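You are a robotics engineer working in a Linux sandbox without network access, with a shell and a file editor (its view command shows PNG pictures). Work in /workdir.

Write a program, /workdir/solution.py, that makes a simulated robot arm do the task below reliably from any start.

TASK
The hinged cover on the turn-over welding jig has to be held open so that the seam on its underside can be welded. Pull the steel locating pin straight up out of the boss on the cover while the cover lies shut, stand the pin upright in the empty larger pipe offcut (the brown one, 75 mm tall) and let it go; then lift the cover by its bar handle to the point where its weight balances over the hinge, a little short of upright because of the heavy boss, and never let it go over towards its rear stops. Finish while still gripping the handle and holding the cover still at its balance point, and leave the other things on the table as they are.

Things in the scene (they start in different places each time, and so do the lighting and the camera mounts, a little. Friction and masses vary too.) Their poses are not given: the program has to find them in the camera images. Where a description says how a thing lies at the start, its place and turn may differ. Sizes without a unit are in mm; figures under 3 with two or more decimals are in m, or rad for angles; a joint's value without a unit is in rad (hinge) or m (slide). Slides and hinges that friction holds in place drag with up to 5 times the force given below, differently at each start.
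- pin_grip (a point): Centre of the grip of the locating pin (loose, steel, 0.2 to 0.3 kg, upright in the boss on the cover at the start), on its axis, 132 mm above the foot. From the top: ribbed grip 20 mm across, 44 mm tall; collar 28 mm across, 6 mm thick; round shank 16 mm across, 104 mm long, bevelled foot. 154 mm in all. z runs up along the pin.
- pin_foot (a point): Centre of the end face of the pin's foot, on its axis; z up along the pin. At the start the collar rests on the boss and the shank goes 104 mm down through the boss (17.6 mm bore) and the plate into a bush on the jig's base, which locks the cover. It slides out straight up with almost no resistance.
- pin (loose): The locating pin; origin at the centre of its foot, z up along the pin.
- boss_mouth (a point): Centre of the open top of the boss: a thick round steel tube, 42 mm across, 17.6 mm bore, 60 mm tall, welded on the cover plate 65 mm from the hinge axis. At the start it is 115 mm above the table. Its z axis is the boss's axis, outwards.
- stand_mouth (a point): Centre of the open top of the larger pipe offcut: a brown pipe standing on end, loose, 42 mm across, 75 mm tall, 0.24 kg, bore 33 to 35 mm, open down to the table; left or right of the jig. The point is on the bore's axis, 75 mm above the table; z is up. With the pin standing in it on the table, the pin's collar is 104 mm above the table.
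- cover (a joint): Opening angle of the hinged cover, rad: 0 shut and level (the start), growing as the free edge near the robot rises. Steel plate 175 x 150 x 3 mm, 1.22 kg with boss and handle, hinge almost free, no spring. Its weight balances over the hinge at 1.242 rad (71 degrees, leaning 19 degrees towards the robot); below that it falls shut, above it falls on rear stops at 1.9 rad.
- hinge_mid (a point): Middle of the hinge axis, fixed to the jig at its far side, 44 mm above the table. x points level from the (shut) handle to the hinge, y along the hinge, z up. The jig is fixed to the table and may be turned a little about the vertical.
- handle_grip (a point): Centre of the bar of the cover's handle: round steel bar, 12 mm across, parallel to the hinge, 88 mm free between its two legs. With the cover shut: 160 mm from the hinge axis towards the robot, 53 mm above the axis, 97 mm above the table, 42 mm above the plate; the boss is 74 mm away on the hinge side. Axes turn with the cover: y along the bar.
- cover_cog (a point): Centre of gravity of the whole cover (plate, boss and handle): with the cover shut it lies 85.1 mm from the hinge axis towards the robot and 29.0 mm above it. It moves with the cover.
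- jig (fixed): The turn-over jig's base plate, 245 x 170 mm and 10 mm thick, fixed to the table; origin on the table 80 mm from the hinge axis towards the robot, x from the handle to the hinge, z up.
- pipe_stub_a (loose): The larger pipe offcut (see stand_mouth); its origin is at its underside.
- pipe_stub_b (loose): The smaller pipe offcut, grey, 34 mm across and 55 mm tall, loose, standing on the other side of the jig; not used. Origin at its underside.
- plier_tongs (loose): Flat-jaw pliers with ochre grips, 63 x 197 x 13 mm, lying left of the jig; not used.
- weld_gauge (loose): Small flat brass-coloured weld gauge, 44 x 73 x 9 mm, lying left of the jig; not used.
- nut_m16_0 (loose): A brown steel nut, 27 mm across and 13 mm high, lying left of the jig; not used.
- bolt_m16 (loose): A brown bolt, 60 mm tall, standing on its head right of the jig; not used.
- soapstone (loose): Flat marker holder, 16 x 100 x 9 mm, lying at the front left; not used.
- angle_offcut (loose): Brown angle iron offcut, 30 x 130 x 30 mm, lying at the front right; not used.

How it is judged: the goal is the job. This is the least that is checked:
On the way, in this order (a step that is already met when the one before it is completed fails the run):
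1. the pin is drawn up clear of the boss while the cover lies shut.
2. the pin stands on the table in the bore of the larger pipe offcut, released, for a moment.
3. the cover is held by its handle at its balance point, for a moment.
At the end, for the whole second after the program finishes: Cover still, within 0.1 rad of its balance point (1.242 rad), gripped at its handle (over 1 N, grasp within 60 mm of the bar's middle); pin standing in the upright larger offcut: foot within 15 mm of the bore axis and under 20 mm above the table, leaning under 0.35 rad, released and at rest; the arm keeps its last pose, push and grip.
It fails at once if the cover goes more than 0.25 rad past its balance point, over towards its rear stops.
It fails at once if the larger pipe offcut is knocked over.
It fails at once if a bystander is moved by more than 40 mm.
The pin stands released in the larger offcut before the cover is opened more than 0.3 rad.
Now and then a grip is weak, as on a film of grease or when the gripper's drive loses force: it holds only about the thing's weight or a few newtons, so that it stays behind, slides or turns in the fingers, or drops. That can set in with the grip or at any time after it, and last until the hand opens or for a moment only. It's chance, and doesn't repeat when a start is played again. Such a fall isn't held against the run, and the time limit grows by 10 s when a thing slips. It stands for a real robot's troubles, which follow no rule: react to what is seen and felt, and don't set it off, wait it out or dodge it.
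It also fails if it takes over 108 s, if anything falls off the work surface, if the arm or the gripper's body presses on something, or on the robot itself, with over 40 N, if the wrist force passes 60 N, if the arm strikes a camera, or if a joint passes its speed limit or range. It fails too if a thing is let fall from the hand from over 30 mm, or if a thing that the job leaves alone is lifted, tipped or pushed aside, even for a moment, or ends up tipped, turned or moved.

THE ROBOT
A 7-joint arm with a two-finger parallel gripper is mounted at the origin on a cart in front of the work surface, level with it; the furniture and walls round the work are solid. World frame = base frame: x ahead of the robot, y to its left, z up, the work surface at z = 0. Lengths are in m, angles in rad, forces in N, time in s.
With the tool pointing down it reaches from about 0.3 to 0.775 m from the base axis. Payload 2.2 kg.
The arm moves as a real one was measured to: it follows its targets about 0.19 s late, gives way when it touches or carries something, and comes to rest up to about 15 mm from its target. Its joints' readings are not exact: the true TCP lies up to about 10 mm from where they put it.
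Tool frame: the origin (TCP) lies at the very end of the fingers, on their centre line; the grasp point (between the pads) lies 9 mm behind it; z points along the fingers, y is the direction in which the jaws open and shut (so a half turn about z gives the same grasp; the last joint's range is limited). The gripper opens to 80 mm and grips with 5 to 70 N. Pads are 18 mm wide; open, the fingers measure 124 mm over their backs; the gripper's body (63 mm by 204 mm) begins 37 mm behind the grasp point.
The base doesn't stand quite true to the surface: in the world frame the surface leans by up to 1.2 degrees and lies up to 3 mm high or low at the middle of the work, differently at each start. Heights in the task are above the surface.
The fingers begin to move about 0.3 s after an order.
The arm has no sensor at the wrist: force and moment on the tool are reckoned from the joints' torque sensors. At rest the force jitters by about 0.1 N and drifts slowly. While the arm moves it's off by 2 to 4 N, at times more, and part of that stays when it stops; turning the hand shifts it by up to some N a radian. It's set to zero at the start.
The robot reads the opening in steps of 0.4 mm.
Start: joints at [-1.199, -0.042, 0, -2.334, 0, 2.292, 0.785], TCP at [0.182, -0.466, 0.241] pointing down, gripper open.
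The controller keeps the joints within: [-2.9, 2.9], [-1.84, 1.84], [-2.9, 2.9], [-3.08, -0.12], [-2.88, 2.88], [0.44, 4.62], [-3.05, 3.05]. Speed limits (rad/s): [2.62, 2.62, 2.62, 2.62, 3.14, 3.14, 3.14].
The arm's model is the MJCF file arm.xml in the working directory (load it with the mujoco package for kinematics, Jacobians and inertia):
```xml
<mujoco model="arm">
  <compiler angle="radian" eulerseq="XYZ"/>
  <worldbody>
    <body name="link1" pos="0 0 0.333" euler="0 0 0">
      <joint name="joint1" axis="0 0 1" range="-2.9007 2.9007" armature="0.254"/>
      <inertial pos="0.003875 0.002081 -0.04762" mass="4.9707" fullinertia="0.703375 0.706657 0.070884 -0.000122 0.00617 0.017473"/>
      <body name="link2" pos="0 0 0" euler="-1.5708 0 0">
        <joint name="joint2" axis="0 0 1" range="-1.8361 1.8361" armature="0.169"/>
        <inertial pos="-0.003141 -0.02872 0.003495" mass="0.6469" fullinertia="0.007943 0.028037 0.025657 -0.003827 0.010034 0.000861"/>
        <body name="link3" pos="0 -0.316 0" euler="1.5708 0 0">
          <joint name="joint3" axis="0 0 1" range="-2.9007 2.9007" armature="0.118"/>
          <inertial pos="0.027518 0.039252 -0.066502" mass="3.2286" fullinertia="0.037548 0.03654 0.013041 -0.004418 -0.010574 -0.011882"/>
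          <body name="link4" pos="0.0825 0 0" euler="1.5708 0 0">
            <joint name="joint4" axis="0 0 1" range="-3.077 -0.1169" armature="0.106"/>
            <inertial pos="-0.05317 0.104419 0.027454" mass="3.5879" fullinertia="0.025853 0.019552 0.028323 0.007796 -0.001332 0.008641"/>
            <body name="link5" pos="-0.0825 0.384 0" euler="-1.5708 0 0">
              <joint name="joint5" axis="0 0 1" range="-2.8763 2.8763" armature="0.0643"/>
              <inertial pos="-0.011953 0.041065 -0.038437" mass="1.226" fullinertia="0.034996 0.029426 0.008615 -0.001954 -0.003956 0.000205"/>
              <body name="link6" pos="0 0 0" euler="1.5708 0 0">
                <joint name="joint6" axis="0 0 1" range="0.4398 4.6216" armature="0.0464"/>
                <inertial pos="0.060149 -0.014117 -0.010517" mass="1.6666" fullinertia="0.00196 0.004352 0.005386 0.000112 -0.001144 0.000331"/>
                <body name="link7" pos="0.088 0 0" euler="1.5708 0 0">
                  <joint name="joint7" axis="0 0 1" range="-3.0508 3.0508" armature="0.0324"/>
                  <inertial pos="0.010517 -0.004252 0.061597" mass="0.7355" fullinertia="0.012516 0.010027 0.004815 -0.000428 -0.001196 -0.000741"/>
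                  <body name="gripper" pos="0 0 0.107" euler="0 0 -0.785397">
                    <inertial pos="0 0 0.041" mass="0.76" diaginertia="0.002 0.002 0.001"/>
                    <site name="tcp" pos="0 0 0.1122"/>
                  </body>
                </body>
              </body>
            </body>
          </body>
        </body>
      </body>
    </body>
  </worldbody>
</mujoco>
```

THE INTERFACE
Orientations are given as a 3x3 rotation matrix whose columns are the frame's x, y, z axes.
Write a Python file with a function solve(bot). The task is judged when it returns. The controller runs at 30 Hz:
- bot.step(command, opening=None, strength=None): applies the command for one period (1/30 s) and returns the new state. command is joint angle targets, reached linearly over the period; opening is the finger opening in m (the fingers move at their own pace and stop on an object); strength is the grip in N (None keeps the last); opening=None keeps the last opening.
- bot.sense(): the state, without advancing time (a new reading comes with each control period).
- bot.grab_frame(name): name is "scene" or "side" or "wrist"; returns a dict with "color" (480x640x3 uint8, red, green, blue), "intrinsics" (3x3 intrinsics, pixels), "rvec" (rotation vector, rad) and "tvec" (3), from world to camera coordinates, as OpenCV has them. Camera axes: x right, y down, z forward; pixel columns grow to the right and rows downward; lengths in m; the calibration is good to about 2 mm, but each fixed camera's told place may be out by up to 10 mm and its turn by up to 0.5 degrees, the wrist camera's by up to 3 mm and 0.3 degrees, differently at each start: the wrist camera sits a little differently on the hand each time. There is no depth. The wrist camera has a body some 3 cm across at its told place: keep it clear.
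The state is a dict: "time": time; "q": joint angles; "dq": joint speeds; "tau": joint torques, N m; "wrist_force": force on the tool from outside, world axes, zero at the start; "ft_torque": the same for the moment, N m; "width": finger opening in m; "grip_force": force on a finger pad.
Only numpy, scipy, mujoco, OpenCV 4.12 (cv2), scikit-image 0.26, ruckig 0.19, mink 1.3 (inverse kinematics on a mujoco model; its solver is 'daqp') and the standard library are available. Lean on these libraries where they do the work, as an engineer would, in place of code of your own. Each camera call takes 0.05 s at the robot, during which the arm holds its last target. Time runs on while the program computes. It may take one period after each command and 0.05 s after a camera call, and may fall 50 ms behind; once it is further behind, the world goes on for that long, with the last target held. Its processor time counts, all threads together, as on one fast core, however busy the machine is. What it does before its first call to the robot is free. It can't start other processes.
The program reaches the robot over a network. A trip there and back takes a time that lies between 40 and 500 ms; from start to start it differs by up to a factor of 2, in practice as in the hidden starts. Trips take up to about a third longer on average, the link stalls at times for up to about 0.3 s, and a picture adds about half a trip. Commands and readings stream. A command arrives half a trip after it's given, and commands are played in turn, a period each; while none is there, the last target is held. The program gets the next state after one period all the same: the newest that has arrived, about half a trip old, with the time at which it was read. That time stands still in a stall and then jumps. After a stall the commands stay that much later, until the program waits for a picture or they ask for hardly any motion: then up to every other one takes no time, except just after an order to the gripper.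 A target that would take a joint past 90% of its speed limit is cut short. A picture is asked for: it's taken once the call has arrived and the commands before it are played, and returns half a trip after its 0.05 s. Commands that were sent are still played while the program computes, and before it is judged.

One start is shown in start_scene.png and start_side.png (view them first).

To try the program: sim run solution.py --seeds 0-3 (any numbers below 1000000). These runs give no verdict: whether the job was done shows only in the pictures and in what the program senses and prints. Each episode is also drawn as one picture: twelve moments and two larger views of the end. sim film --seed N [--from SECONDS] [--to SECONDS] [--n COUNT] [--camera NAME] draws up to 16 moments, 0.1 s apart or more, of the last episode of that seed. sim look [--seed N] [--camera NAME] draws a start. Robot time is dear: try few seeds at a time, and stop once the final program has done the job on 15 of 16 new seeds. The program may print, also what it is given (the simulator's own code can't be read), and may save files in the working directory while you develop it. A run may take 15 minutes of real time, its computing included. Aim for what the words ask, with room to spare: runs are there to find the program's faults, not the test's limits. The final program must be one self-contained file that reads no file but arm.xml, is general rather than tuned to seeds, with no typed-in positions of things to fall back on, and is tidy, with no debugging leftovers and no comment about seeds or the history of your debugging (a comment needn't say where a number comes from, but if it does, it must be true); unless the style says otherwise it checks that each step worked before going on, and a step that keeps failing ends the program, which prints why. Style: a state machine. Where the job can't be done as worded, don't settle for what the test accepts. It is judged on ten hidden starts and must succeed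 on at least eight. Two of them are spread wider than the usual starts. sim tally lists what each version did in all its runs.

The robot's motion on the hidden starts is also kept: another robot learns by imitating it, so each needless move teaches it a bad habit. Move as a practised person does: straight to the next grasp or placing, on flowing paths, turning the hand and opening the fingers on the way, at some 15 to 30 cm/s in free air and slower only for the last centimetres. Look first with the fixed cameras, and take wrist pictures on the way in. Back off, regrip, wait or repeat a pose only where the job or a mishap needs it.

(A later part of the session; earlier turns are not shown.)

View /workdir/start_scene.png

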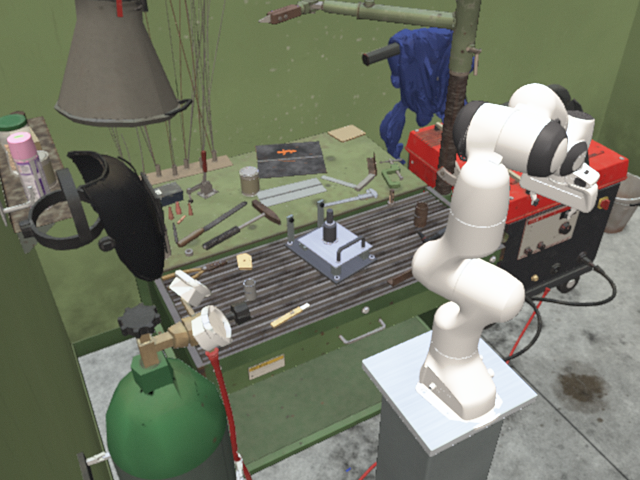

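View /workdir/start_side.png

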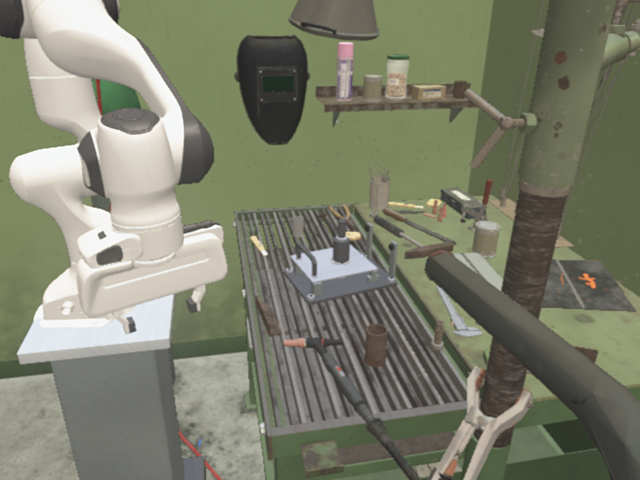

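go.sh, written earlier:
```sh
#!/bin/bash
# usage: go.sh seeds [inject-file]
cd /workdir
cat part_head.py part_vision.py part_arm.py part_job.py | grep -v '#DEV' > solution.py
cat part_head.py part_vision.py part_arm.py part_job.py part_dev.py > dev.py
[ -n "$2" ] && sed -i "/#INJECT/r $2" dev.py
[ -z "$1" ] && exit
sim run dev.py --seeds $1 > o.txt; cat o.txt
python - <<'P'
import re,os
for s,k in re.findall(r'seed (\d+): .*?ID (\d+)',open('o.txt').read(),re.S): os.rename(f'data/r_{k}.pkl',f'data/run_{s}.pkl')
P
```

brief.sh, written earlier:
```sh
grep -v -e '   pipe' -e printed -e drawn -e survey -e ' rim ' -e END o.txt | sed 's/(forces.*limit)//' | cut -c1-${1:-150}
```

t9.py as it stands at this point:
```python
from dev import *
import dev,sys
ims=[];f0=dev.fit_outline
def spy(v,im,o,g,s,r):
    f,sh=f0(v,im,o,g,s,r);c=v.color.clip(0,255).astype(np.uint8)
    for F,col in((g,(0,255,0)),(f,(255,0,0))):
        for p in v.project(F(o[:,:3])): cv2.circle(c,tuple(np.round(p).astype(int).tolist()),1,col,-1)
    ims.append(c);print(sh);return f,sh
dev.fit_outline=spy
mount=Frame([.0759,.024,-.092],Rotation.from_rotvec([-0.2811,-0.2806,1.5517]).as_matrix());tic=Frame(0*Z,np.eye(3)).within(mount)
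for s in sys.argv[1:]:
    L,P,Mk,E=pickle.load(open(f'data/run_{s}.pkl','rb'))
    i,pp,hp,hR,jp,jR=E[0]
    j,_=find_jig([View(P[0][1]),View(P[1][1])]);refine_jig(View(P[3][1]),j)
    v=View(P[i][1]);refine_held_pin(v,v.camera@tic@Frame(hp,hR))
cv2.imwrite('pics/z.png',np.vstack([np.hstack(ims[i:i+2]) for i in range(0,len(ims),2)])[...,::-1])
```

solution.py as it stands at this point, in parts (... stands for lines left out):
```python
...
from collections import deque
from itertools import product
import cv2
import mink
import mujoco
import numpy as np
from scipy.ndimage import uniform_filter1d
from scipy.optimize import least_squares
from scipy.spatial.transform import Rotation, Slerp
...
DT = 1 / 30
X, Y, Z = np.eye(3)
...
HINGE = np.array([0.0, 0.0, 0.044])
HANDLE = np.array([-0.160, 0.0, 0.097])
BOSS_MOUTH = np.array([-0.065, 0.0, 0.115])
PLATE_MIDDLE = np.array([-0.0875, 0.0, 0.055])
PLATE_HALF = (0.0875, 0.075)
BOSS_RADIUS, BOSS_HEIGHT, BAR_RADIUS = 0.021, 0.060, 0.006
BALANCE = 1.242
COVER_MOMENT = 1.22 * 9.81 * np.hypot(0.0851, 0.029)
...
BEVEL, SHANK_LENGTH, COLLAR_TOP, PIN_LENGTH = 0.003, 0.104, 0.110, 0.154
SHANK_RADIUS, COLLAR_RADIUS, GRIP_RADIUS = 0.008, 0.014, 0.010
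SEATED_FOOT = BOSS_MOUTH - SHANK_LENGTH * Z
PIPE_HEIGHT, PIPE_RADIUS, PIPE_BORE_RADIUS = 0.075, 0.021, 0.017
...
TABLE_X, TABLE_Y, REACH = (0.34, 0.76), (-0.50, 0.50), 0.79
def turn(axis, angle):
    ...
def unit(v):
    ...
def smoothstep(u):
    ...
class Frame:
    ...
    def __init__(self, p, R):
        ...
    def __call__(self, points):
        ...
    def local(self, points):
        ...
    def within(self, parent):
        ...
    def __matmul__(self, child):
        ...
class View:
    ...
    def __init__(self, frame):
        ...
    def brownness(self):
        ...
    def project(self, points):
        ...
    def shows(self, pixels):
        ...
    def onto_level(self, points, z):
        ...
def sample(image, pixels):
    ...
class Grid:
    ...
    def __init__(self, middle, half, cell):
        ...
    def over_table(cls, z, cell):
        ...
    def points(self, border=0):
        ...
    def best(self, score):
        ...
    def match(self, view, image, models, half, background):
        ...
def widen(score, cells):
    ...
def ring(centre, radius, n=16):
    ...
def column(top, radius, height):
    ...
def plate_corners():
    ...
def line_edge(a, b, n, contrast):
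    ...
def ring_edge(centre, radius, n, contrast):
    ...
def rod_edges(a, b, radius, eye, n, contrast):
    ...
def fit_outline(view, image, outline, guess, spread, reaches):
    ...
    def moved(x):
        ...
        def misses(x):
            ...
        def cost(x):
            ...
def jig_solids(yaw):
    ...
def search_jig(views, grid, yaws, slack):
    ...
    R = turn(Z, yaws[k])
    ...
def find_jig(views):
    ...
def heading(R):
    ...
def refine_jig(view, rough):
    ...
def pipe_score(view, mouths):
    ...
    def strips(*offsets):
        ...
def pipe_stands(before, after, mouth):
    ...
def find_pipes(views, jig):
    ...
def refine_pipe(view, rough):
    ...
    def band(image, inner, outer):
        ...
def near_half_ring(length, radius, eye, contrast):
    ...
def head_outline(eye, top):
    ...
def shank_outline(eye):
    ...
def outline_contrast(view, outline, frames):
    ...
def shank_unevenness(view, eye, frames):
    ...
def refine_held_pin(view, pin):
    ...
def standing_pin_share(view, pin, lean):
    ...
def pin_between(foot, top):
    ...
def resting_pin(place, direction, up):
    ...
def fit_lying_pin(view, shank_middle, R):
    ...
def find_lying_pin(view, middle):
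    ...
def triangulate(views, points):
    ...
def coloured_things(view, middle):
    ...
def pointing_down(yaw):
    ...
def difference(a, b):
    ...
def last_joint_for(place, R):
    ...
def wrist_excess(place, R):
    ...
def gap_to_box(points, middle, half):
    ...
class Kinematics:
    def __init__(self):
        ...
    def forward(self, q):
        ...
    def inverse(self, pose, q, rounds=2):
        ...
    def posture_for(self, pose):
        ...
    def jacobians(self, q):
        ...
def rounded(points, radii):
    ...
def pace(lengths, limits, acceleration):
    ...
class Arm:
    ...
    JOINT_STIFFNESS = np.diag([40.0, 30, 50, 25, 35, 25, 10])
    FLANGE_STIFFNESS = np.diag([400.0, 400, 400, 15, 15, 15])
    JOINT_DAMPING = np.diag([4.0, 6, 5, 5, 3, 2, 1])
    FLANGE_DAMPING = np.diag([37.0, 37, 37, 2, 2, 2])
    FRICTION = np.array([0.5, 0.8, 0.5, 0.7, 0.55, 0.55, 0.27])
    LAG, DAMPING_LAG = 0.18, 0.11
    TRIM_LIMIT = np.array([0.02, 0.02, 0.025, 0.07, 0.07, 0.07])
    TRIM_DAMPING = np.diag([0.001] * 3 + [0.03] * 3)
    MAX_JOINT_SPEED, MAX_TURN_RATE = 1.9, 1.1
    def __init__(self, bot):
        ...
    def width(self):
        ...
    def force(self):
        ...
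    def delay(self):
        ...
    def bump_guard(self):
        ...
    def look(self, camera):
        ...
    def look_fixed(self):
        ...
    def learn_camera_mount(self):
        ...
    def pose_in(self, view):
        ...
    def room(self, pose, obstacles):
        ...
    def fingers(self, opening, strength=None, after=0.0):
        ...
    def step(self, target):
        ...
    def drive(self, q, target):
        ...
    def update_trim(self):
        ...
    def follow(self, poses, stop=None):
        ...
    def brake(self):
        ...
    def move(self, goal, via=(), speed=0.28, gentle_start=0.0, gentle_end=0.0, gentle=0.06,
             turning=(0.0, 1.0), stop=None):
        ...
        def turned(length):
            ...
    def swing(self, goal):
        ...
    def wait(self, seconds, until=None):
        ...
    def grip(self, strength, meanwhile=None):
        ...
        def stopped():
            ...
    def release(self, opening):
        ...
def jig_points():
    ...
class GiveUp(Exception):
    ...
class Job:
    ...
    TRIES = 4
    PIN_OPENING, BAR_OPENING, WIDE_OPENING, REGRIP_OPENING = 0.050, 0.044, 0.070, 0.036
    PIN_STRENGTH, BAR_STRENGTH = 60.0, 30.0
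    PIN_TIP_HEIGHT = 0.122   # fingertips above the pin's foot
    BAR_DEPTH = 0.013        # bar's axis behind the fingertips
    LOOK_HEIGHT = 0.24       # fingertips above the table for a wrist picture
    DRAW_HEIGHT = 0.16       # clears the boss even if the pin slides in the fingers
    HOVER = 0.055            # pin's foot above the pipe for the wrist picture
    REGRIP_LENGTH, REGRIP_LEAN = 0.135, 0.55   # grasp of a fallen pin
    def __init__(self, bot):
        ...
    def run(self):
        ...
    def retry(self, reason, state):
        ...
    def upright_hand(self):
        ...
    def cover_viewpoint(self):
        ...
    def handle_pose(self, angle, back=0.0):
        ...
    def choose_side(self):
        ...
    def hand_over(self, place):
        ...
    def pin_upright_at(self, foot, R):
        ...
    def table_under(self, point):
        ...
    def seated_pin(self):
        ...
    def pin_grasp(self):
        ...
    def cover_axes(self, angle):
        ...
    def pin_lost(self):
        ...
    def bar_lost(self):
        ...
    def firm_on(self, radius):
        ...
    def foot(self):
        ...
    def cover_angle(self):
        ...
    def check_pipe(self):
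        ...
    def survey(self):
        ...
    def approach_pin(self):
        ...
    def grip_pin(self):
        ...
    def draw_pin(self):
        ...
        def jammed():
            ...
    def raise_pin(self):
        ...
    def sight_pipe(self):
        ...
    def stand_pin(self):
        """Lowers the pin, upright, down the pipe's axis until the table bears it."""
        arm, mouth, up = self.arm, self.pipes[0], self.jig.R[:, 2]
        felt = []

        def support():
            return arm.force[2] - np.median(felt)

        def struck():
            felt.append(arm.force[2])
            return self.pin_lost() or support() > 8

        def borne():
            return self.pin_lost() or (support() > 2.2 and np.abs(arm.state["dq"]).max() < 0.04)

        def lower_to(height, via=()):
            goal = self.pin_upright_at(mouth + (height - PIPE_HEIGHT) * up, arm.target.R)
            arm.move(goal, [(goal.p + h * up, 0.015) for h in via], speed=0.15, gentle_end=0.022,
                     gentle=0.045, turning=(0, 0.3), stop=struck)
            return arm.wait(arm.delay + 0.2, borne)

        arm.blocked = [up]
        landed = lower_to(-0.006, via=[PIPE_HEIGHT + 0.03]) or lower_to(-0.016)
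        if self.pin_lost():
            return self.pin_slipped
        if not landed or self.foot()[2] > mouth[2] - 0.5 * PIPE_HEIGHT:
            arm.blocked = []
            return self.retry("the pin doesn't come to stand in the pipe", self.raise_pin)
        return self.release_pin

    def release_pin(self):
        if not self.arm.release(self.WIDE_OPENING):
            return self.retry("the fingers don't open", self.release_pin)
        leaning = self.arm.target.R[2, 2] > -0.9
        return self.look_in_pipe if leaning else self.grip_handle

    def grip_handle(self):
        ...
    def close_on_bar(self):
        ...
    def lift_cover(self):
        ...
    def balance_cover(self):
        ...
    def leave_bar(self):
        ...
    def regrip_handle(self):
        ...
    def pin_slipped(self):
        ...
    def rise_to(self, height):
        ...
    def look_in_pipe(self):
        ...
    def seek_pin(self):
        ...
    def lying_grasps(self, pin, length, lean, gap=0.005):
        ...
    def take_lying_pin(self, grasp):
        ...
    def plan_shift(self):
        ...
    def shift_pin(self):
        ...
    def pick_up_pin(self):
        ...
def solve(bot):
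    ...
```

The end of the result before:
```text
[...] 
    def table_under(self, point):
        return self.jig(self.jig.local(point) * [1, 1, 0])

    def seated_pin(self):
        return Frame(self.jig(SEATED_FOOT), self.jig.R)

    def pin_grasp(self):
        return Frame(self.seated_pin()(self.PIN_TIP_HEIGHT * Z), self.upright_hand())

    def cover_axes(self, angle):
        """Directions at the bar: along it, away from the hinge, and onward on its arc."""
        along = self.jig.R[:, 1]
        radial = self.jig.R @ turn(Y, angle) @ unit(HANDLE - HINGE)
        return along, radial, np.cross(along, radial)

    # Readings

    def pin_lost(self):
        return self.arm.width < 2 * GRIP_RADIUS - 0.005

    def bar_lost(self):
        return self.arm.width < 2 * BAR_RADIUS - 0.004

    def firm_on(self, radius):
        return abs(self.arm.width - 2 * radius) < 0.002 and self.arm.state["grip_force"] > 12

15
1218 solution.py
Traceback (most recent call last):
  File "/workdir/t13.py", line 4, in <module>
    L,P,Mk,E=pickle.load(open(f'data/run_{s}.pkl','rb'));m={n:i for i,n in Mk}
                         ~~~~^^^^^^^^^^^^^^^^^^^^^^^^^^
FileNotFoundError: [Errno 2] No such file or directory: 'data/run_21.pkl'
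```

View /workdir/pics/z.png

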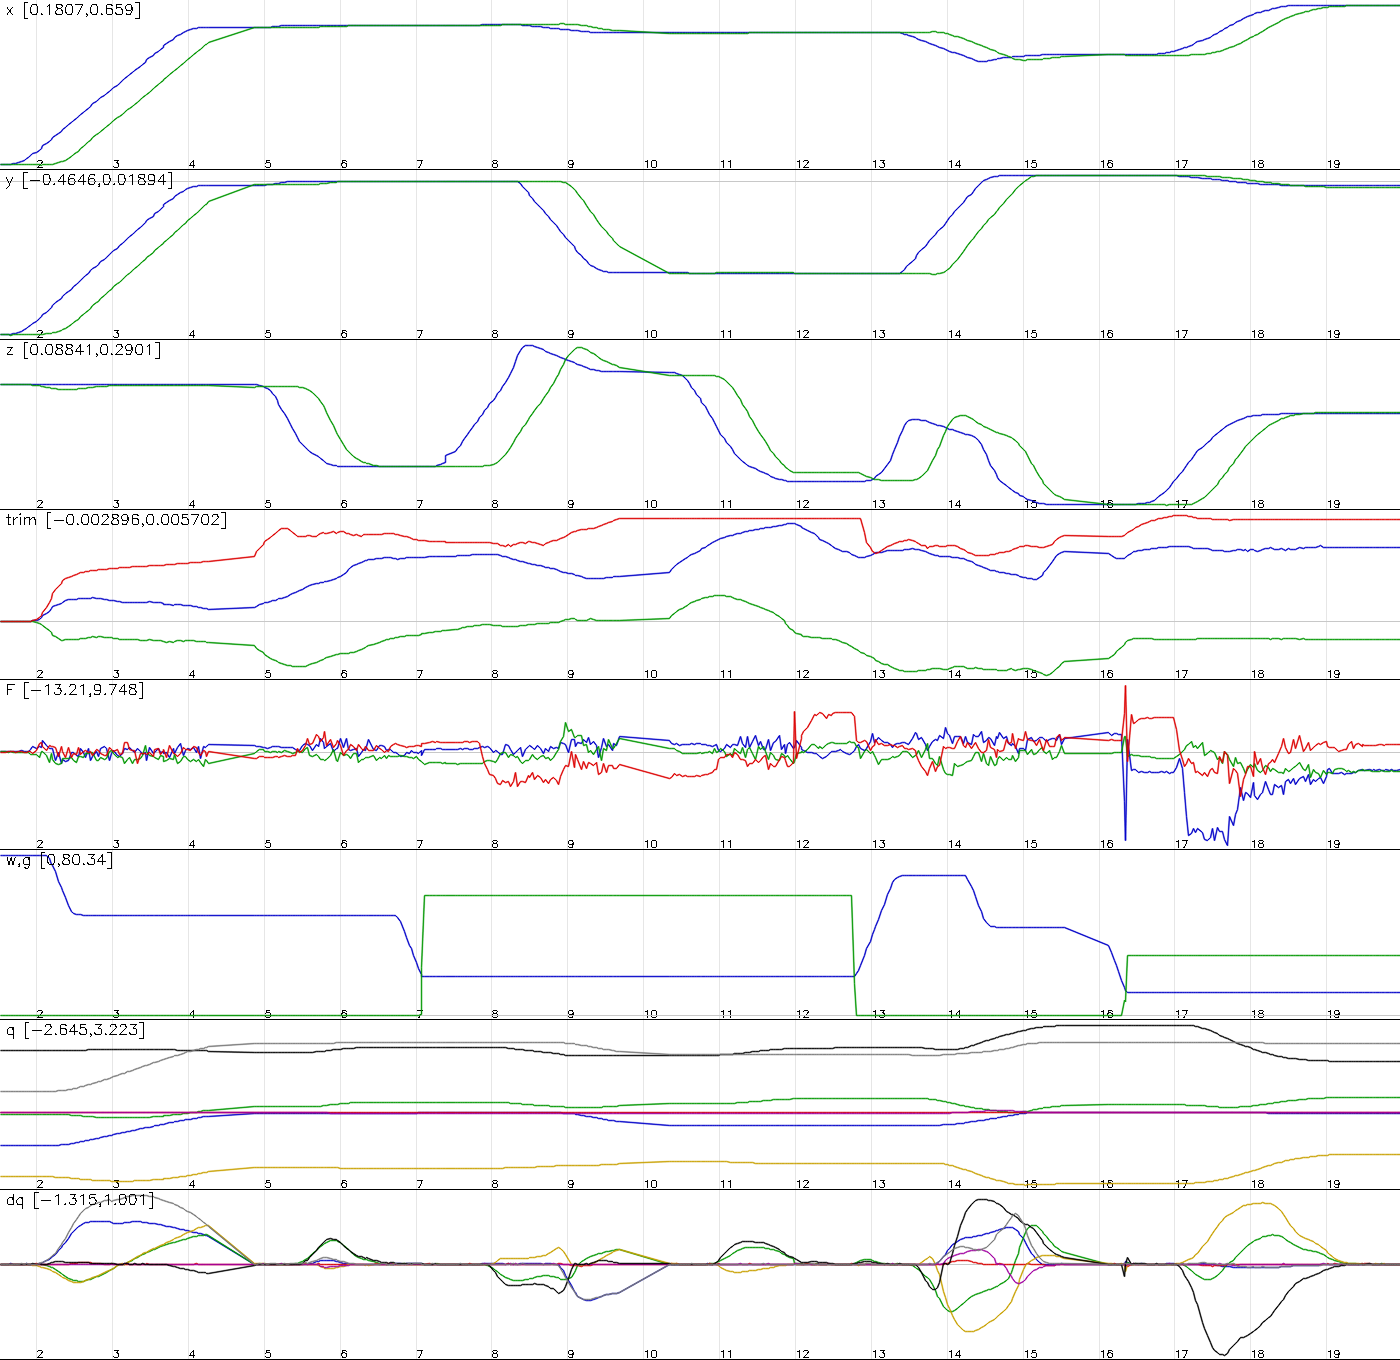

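```bash
cd /workdir; mv data/run_20.pkl data/run_21.pkl; sim film --seed 20 --from 14.8 --to 19.4 --n 16 --camera wrist | tee f1; cp $(cut -d' ' -f2 f1) pics/a.png; sim film --seed 20 --from 15.2 --to 19.4 --n 6 --camera side | tee f1;  cp $(cut -d' ' -f2 f1) pics/b.png; rm f1
```

View /workdir/pics/a.png

View /workdir/pics/b.png

```text
picture: /workdir/pics/part_1_20.png
picture: /workdir/pics/part_2_20.png
```

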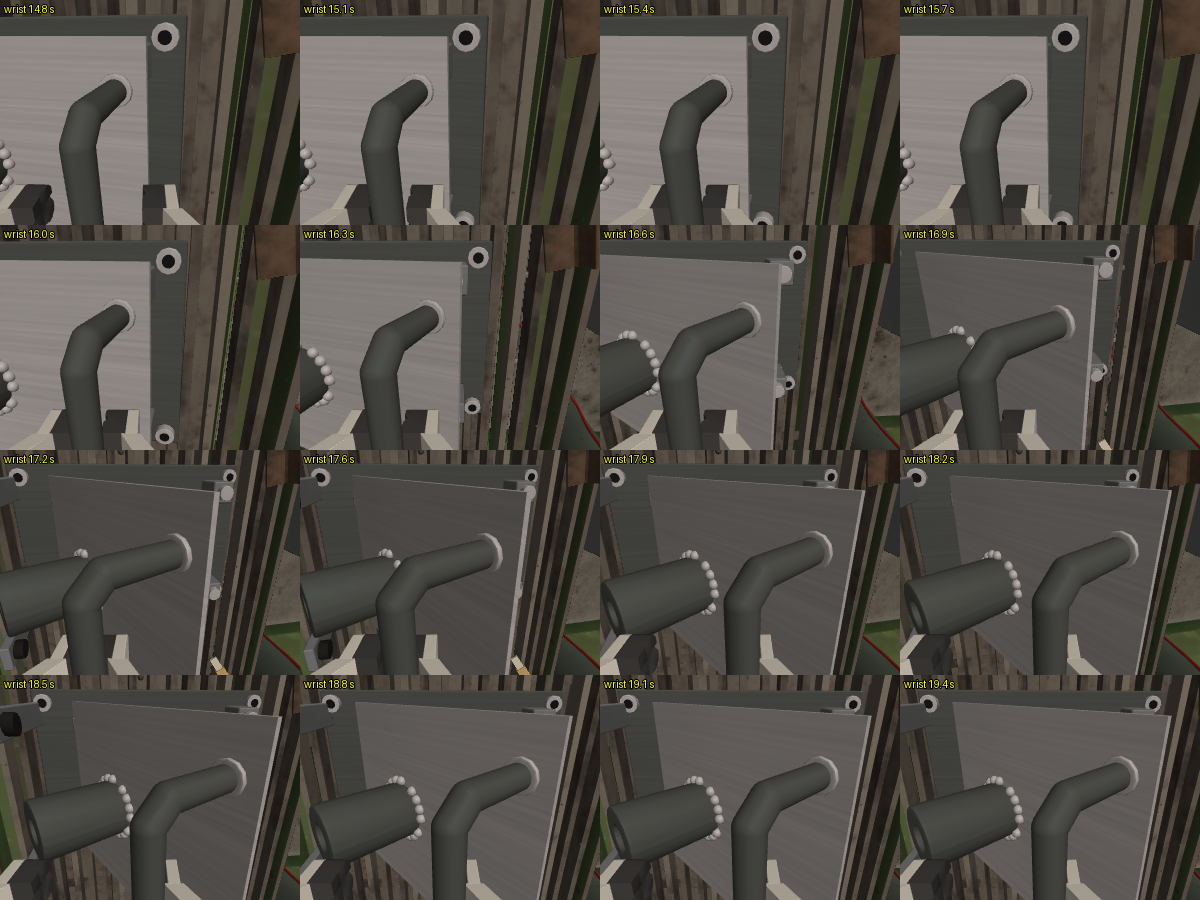

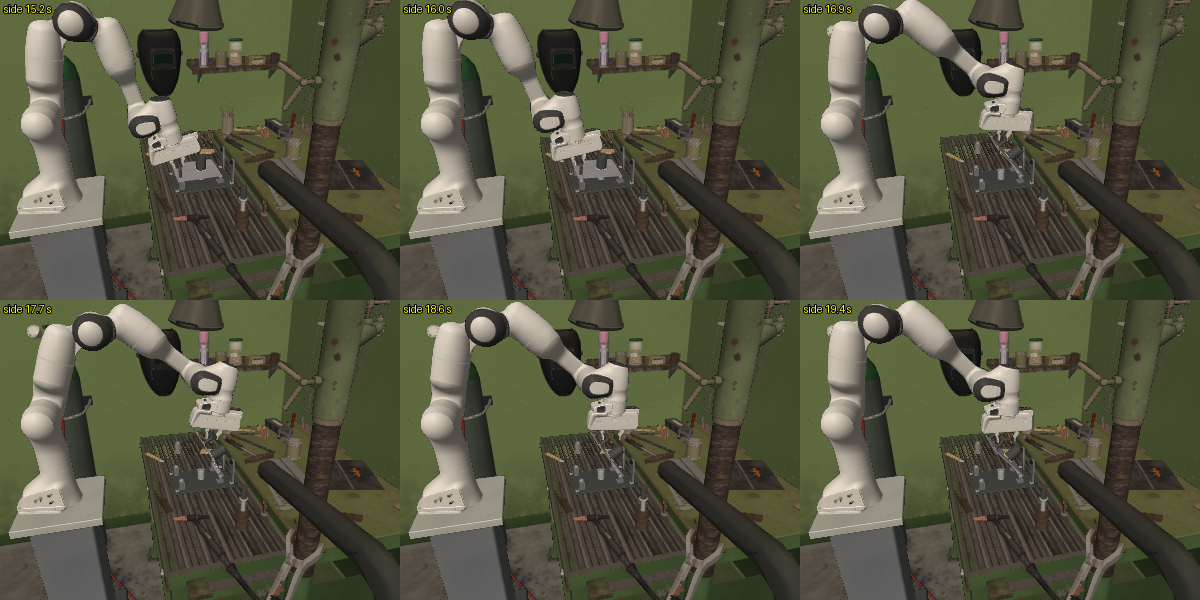

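```bash
cd /workdir; python - <<'E'
s=open('go.sh').read()
s=s.replace("r'seed (\\d+): .*?ID (\\d+)'","r'seed (\\d+): (?:(?!\\nseed ).)*?ID (\\d+)'");open('go.sh','w').write(s)
E
cat > inj_stop.py <<'E'
Job.regrip_handle = lambda self: None
E
./go.sh 20 inj_stop.py > /dev/null; bash brief.sh | tail -14
cat > t16.py <<'E'
from dev import *
import dev,sys,io,contextlib
for fn in sys.argv[1:]:
    L,P,Mk,E=pickle.load(open(fn,'rb'));i,pp,hp,hR,jp,jR=E[0]
    v=View(P[i-1][1]);j=Frame(jp,jR)
    prof=v.gray[380:430,345:365].mean(1);tip=380.5+np.diff(prof).argmin()
    a=v.gray[440:452,300:360].mean(0);m={n:k for k,n in Mk}
    mount=Frame([.0759,.024,-.092],Rotation.from_rotvec([-0.2811,-0.2806,1.5517]).as_matrix());tic=Frame(0*Z,np.eye(3)).within(mount)
    w=View(P[i][1]);T=w.camera@tic;h=refine_held_pin(w,T@Frame(hp,hR))[0].within(T)
    with contextlib.redirect_stdout(io.StringIO()): mo,sh=refine_pipe(w,pp)
    l=L[m['release_pin']+5];foot=Frame(l[3],l[4])
    print(fn[-10:],v.K[0,0].round(1),v.K[:2,2].round(1),'tip',tip,'u',300.5+np.diff(a).argmin(),'held d',(1e3*(h.p-hp)).round(1),'land(pred held) vs jig plane',round(1e3*j.local(foot(hp))[2],1),'mouth',round(1e3*(j.local(mo)[2]-.075),1),sh)
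E
python t16.py keep/run_{4,5,6,7,8,9,10,11}.pkl data/run_{16,17,18,19,20,21,22}.pkl
sed -i 's/v.camera@tic@Frame(hp,hR))/v.camera@tic@Frame(hp,hR));refine_pipe(v,pp);ims.append(P[-2][1]["color"])/; s/ims.append(c)/ims.append(c)/' t9.py; python t9.py 20; python -c "
import cv2;a=cv2.imread('pics/z.png');cv2.imwrite('pics/z.png',cv2.resize(a,None,fx=1.5,fy=1.5))"
```

View /workdir/pics/z.png

```text
       held [0.0009 0.     0.1211] [0.0008 0.0009 0.1152] 0.4479166666666667
       mouth [ 0.5968 -0.3317  0.0663] [-0.0032  0.0036 -0.0131] 0.5625
    14.12 stand_pin w=0.0191 g=60.0
       foot [ 0.0023  0.0016 -0.0507] 13.12816228322813 True
    15.68 release_pin w=0.0191 g=60.0
    16.32 grip_handle w=0.0265 g=0.0
    19.02 close_on_bar w=0.0441 g=0.0
       stands 0.6137805
    19.99 lift_cover w=0.0113 g=30.0
    22.23 balance_cover w=0.0113 g=30.0
       bar [-0.0032 -0.0047  0.17  ] 1.232055332553656 0.01131 30.000089406967163 0.0010216725906747105
    Done: the cover is held at 1.232 rad.
       WEAK 24 [(6.35, 33.7), (6.41, 12.3), (6.49, 11.2), (6.56, 11.1), (6.62, 11.1), (6.68, 11.1), (6.75, 11.1), (6.82, 11.1), (6.89, 11.1), (6.96, 11.1), (7.03, 11.1), 
1 run
/run_4.pkl 519.7 [323.9 243.1] tip 389.5 u 316.5 held d [-1.2 -0.  -0.9] land(pred held) vs jig plane 3.5 mouth 3.7 0.7375
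/run_5.pkl 519.7 [323.9 243.1] tip 386.5 u 311.5 held d [-1.9  0.5  0.1] land(pred held) vs jig plane -4.8 mouth -3.3 0.8125
/run_6.pkl 519.7 [323.9 243.1] tip 404.5 u 329.5 held d [-0.3  1.  -2.2] land(pred held) vs jig plane -3.6 mouth -2.9 0.775
/run_7.pkl 519.7 [323.9 243.1] tip 400.5 u 319.5 held d [-1.8 -1.7  1.2] land(pred held) vs jig plane 4.9 mouth 6.3 0.7125
/run_8.pkl 519.7 [323.9 243.1] tip 403.5 u 319.5 held d [-0.9 -0.8 -2.3] land(pred held) vs jig plane -3.9 mouth -3.3 0.7875
/run_9.pkl 519.7 [323.9 243.1] tip 400.5 u 300.5 held d [-0.7  0.8 -4.2] land(pred held) vs jig plane -0.3 mouth -0.3 0.7875
run_10.pkl 519.7 [323.9 243.1] tip 401.5 u 314.5 held d [-1.7 -2.4 -0. ] land(pred held) vs jig plane 6.1 mouth 5.3 0.675
run_11.pkl 519.7 [323.9 243.1] tip 405.5 u 328.5 held d [-1.2  0.3 -0.8] land(pred held) vs jig plane 2.8 mouth 1.6 0.625
run_16.pkl 519.7 [323.9 243.1] tip 409.5 u 318.5 held d [ 1.1 -1.5  2.3] land(pred held) vs jig plane 2.8 mouth 3.7 0.7
run_17.pkl 519.7 [323.9 243.1] tip 396.5 u 300.5 held d [ 1.5 -1.2 -0.2] land(pred held) vs jig plane 3.6 mouth 4.5 0.6875
run_18.pkl 519.7 [323.9 243.1] tip 411.5 u 319.5 held d [ 1.3 -0.9  0.7] land(pred held) vs jig plane 2.5 mouth 6.0 0.7375
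run_19.pkl 519.7 [323.9 243.1] tip 390.5 u 317.5 held d [-2.2 -2.  -0.3] land(pred held) vs jig plane 2.4 mouth 3.7 0.65
run_20.pkl 519.7 [323.9 243.1] tip 400.5 u 325.5 held d [-0.   0.8 -6. ] land(pred held) vs jig plane 2.6 mouth -15.6 0.5625
run_21.pkl 519.7 [323.9 243.1] tip 396.5 u 304.5 held d [-0.2  0.3 -6. ] land(pred held) vs jig plane 0.7 mouth 1.6 0.6625
run_22.pkl 519.7 [323.9 243.1] tip 400.5 u 326.5 held d [-1.8 -0.2 -1.8] land(pred held) vs jig plane 5.6 mouth 7.5 0.725
0.5952380952380952
0.40625
0.5625
   rim 0.76590824 0.5625
```

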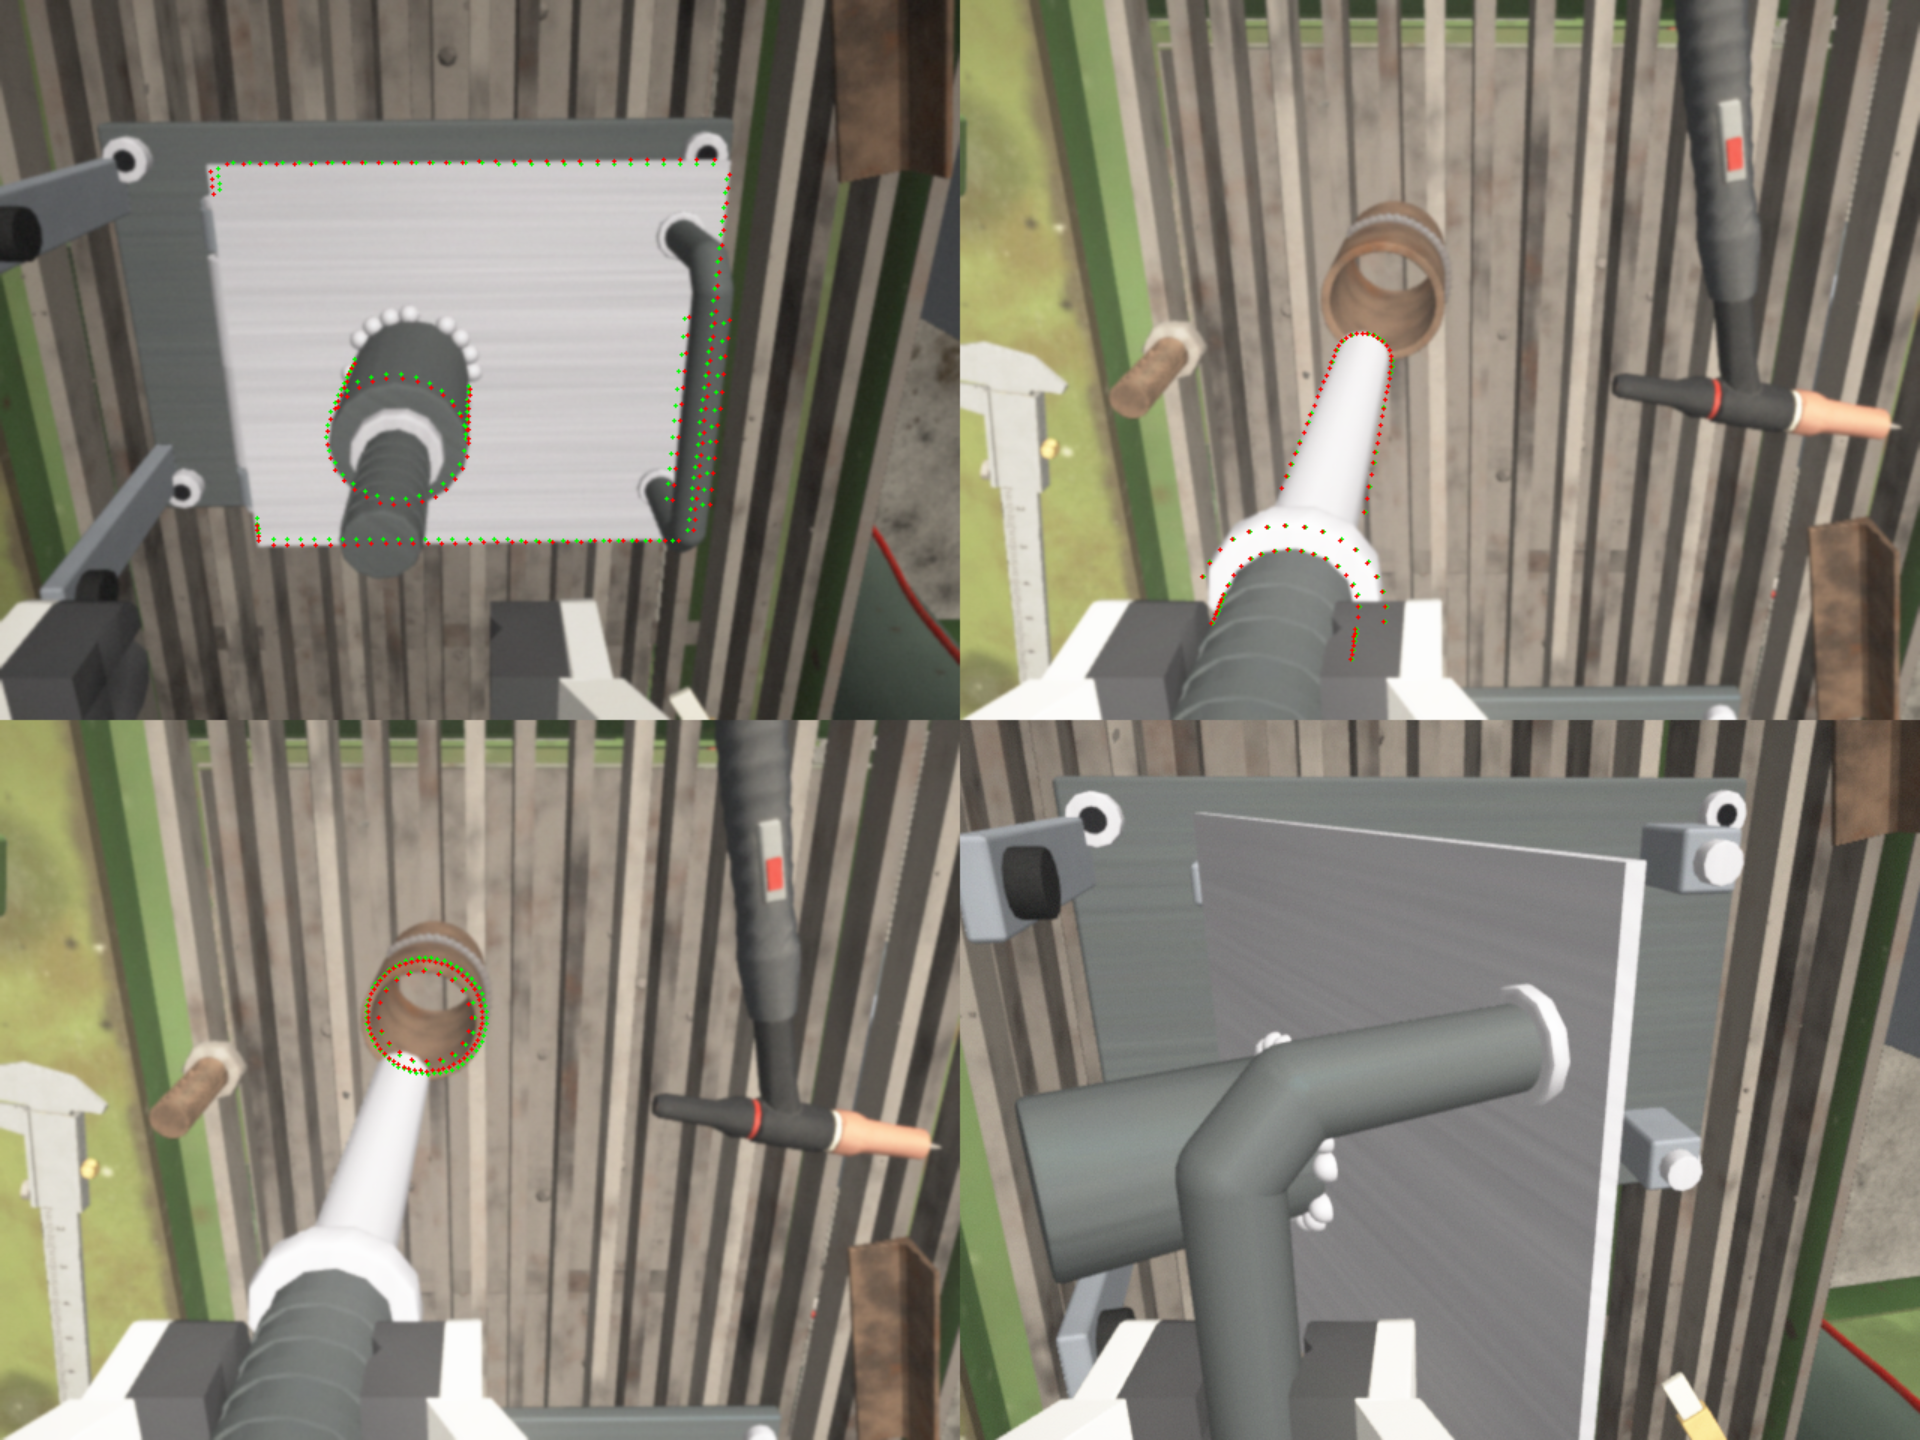

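```bash
cd /workdir; cat > t17.py <<'E'
from dev import *
import dev,sys
def edge(row,a,b,sg):
    d=np.gradient(row,axis=0);d=np.linalg.norm(d,axis=1) if sg==0 else sg*d.mean(1);k=a+d[a:b].argmax();return k+.5*(d[k-1]-d[k+1])/(d[k-1]-2*d[k]+d[k+1])
ims=[]
for fn in sys.argv[1:]:
    L,P,Mk,E=pickle.load(open(fn,'rb'));i,pp,hp,hR,jp,jR=E[0]
    v=View(P[i-1][1]);j=Frame(jp,jR);eye=j.local(v.eye);c=plate_corners()
    G=dict(y1=line_edge(c[0],c[1],30,1),front=np.vstack([line_edge(c[1],c[1]-.015*Y,5,1),line_edge(c[2]+.015*Y,c[2],5,1)]),y2=line_edge(c[2],c[3],30,1),rear=np.vstack([line_edge(c[3],c[3]+.012*Y,4,1),line_edge(c[0]-.012*Y,c[0],4,1)]),boss=rod_edges(BOSS_MOUTH-.05*Z,BOSS_MOUTH,.021,eye,8,-1)[:8],boss2=rod_edges(BOSS_MOUTH-.05*Z,BOSS_MOUTH,.021,eye,8,-1)[8:],bar=rod_edges(HANDLE-.038*Y,HANDLE+.038*Y,.006,eye,12,-1)[:12])
    o=''
    for n,g in G.items():
        px=v.project(j(g[:,:3]));al=unit(v.project(j(g[:,:3]+1e-3*g[:,3:6]))-px);ow=np.c_[-al[:,1],al[:,0]];st=np.arange(-7,7,.1)
        pr=px[:,None]+st[:,None]*ow[:,None];f=uniform_filter1d((sample(v.gray,pr-ow[:,None])-sample(v.gray,pr+ow[:,None]))*g[:,6:],11,axis=1);k=f.max(1)>.5*f.max()
        o+=f' {n} {np.median(st[f.argmax(1)][k]):5.1f}'
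    w=View(P[-2][1]);bw=np.median([edge(w.color[r],218,255,0)-edge(w.color[r],140,185,0) for r in range(350,385,3)])
    print(fn[-7:-4],o,'barw',round(bw,1))
    a=np.vstack([P[i][1]['color'][320:,60:380],P[-2][1]['color'][320:,60:380],P[i-1][1]['color'][380:,:440][:,np.r_[0:160,280:440]]]).copy();cv2.putText(a,fn[-7:-4],(5,20),0,.7,(255,0,0),2);ims.append(a)
cv2.imwrite('pics/z.png',np.vstack([np.hstack(ims[i:i+5]) for i in range(0,15,5)])[...,::-1])
E
python t17.py keep/run_{4,5,6,7,8,9,10,11}.pkl data/run_{16,17,18,19,20,21,22}.pkl
```

View /workdir/pics/z.png

```text
n_4  y1  -0.1 front  -0.0 y2   0.1 rear  -0.0 boss  -0.6 boss2  -0.6 bar  -0.0 barw 70.2
n_5  y1  -0.1 front  -0.3 y2  -0.0 rear  -0.0 boss  -0.2 boss2  -0.4 bar  -0.0 barw 66.6
n_6  y1  -0.1 front   0.0 y2   0.5 rear   0.1 boss  -0.1 boss2  -0.2 bar  -0.1 barw 83.1
n_7  y1  -0.0 front  -0.8 y2  -0.1 rear   0.7 boss  -0.2 boss2  -0.3 bar   0.4 barw 66.5
n_8  y1  -0.0 front  -0.3 y2   0.1 rear  -0.1 boss  -1.2 boss2  -0.3 bar  -0.1 barw 68.6
n_9  y1  -0.1 front   0.7 y2  -0.2 rear   0.8 boss  -1.2 boss2  -0.8 bar   0.1 barw 86.4
_10  y1  -0.1 front  -0.3 y2  -0.0 rear   0.1 boss  -0.2 boss2  -0.5 bar   0.1 barw 75.3
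_11  y1  -0.1 front  -0.4 y2   0.1 rear   0.2 boss  -1.3 boss2  -0.1 bar  -0.1 barw 73.6
_16  y1   0.1 front   3.5 y2   0.2 rear  -0.3 boss  -0.1 boss2  -0.3 bar  -0.0 barw 61.3
_17  y1   0.1 front  -0.1 y2   0.0 rear  -0.0 boss  -0.2 boss2  -0.4 bar  -0.0 barw 66.3
_18  y1   0.1 front  -0.5 y2   0.1 rear   0.1 boss  -0.0 boss2  -0.5 bar  -0.0 barw 60.3
_19  y1  -0.0 front  -0.9 y2   0.1 rear   0.2 boss  -1.3 boss2  -0.2 bar   0.1 barw 74.1
_20  y1  -0.1 front  -0.0 y2  -0.0 rear   1.9 boss  -0.4 boss2  -0.4 bar  -0.1 barw 70.9
_21  y1  -0.1 front   0.3 y2  -0.0 rear   2.2 boss  -0.5 boss2  -1.3 bar   0.3 barw 73.4
_22  y1  -0.1 front   0.8 y2  -0.0 rear   0.3 boss  -0.9 boss2  -1.0 bar  -0.0 barw 75.7
```

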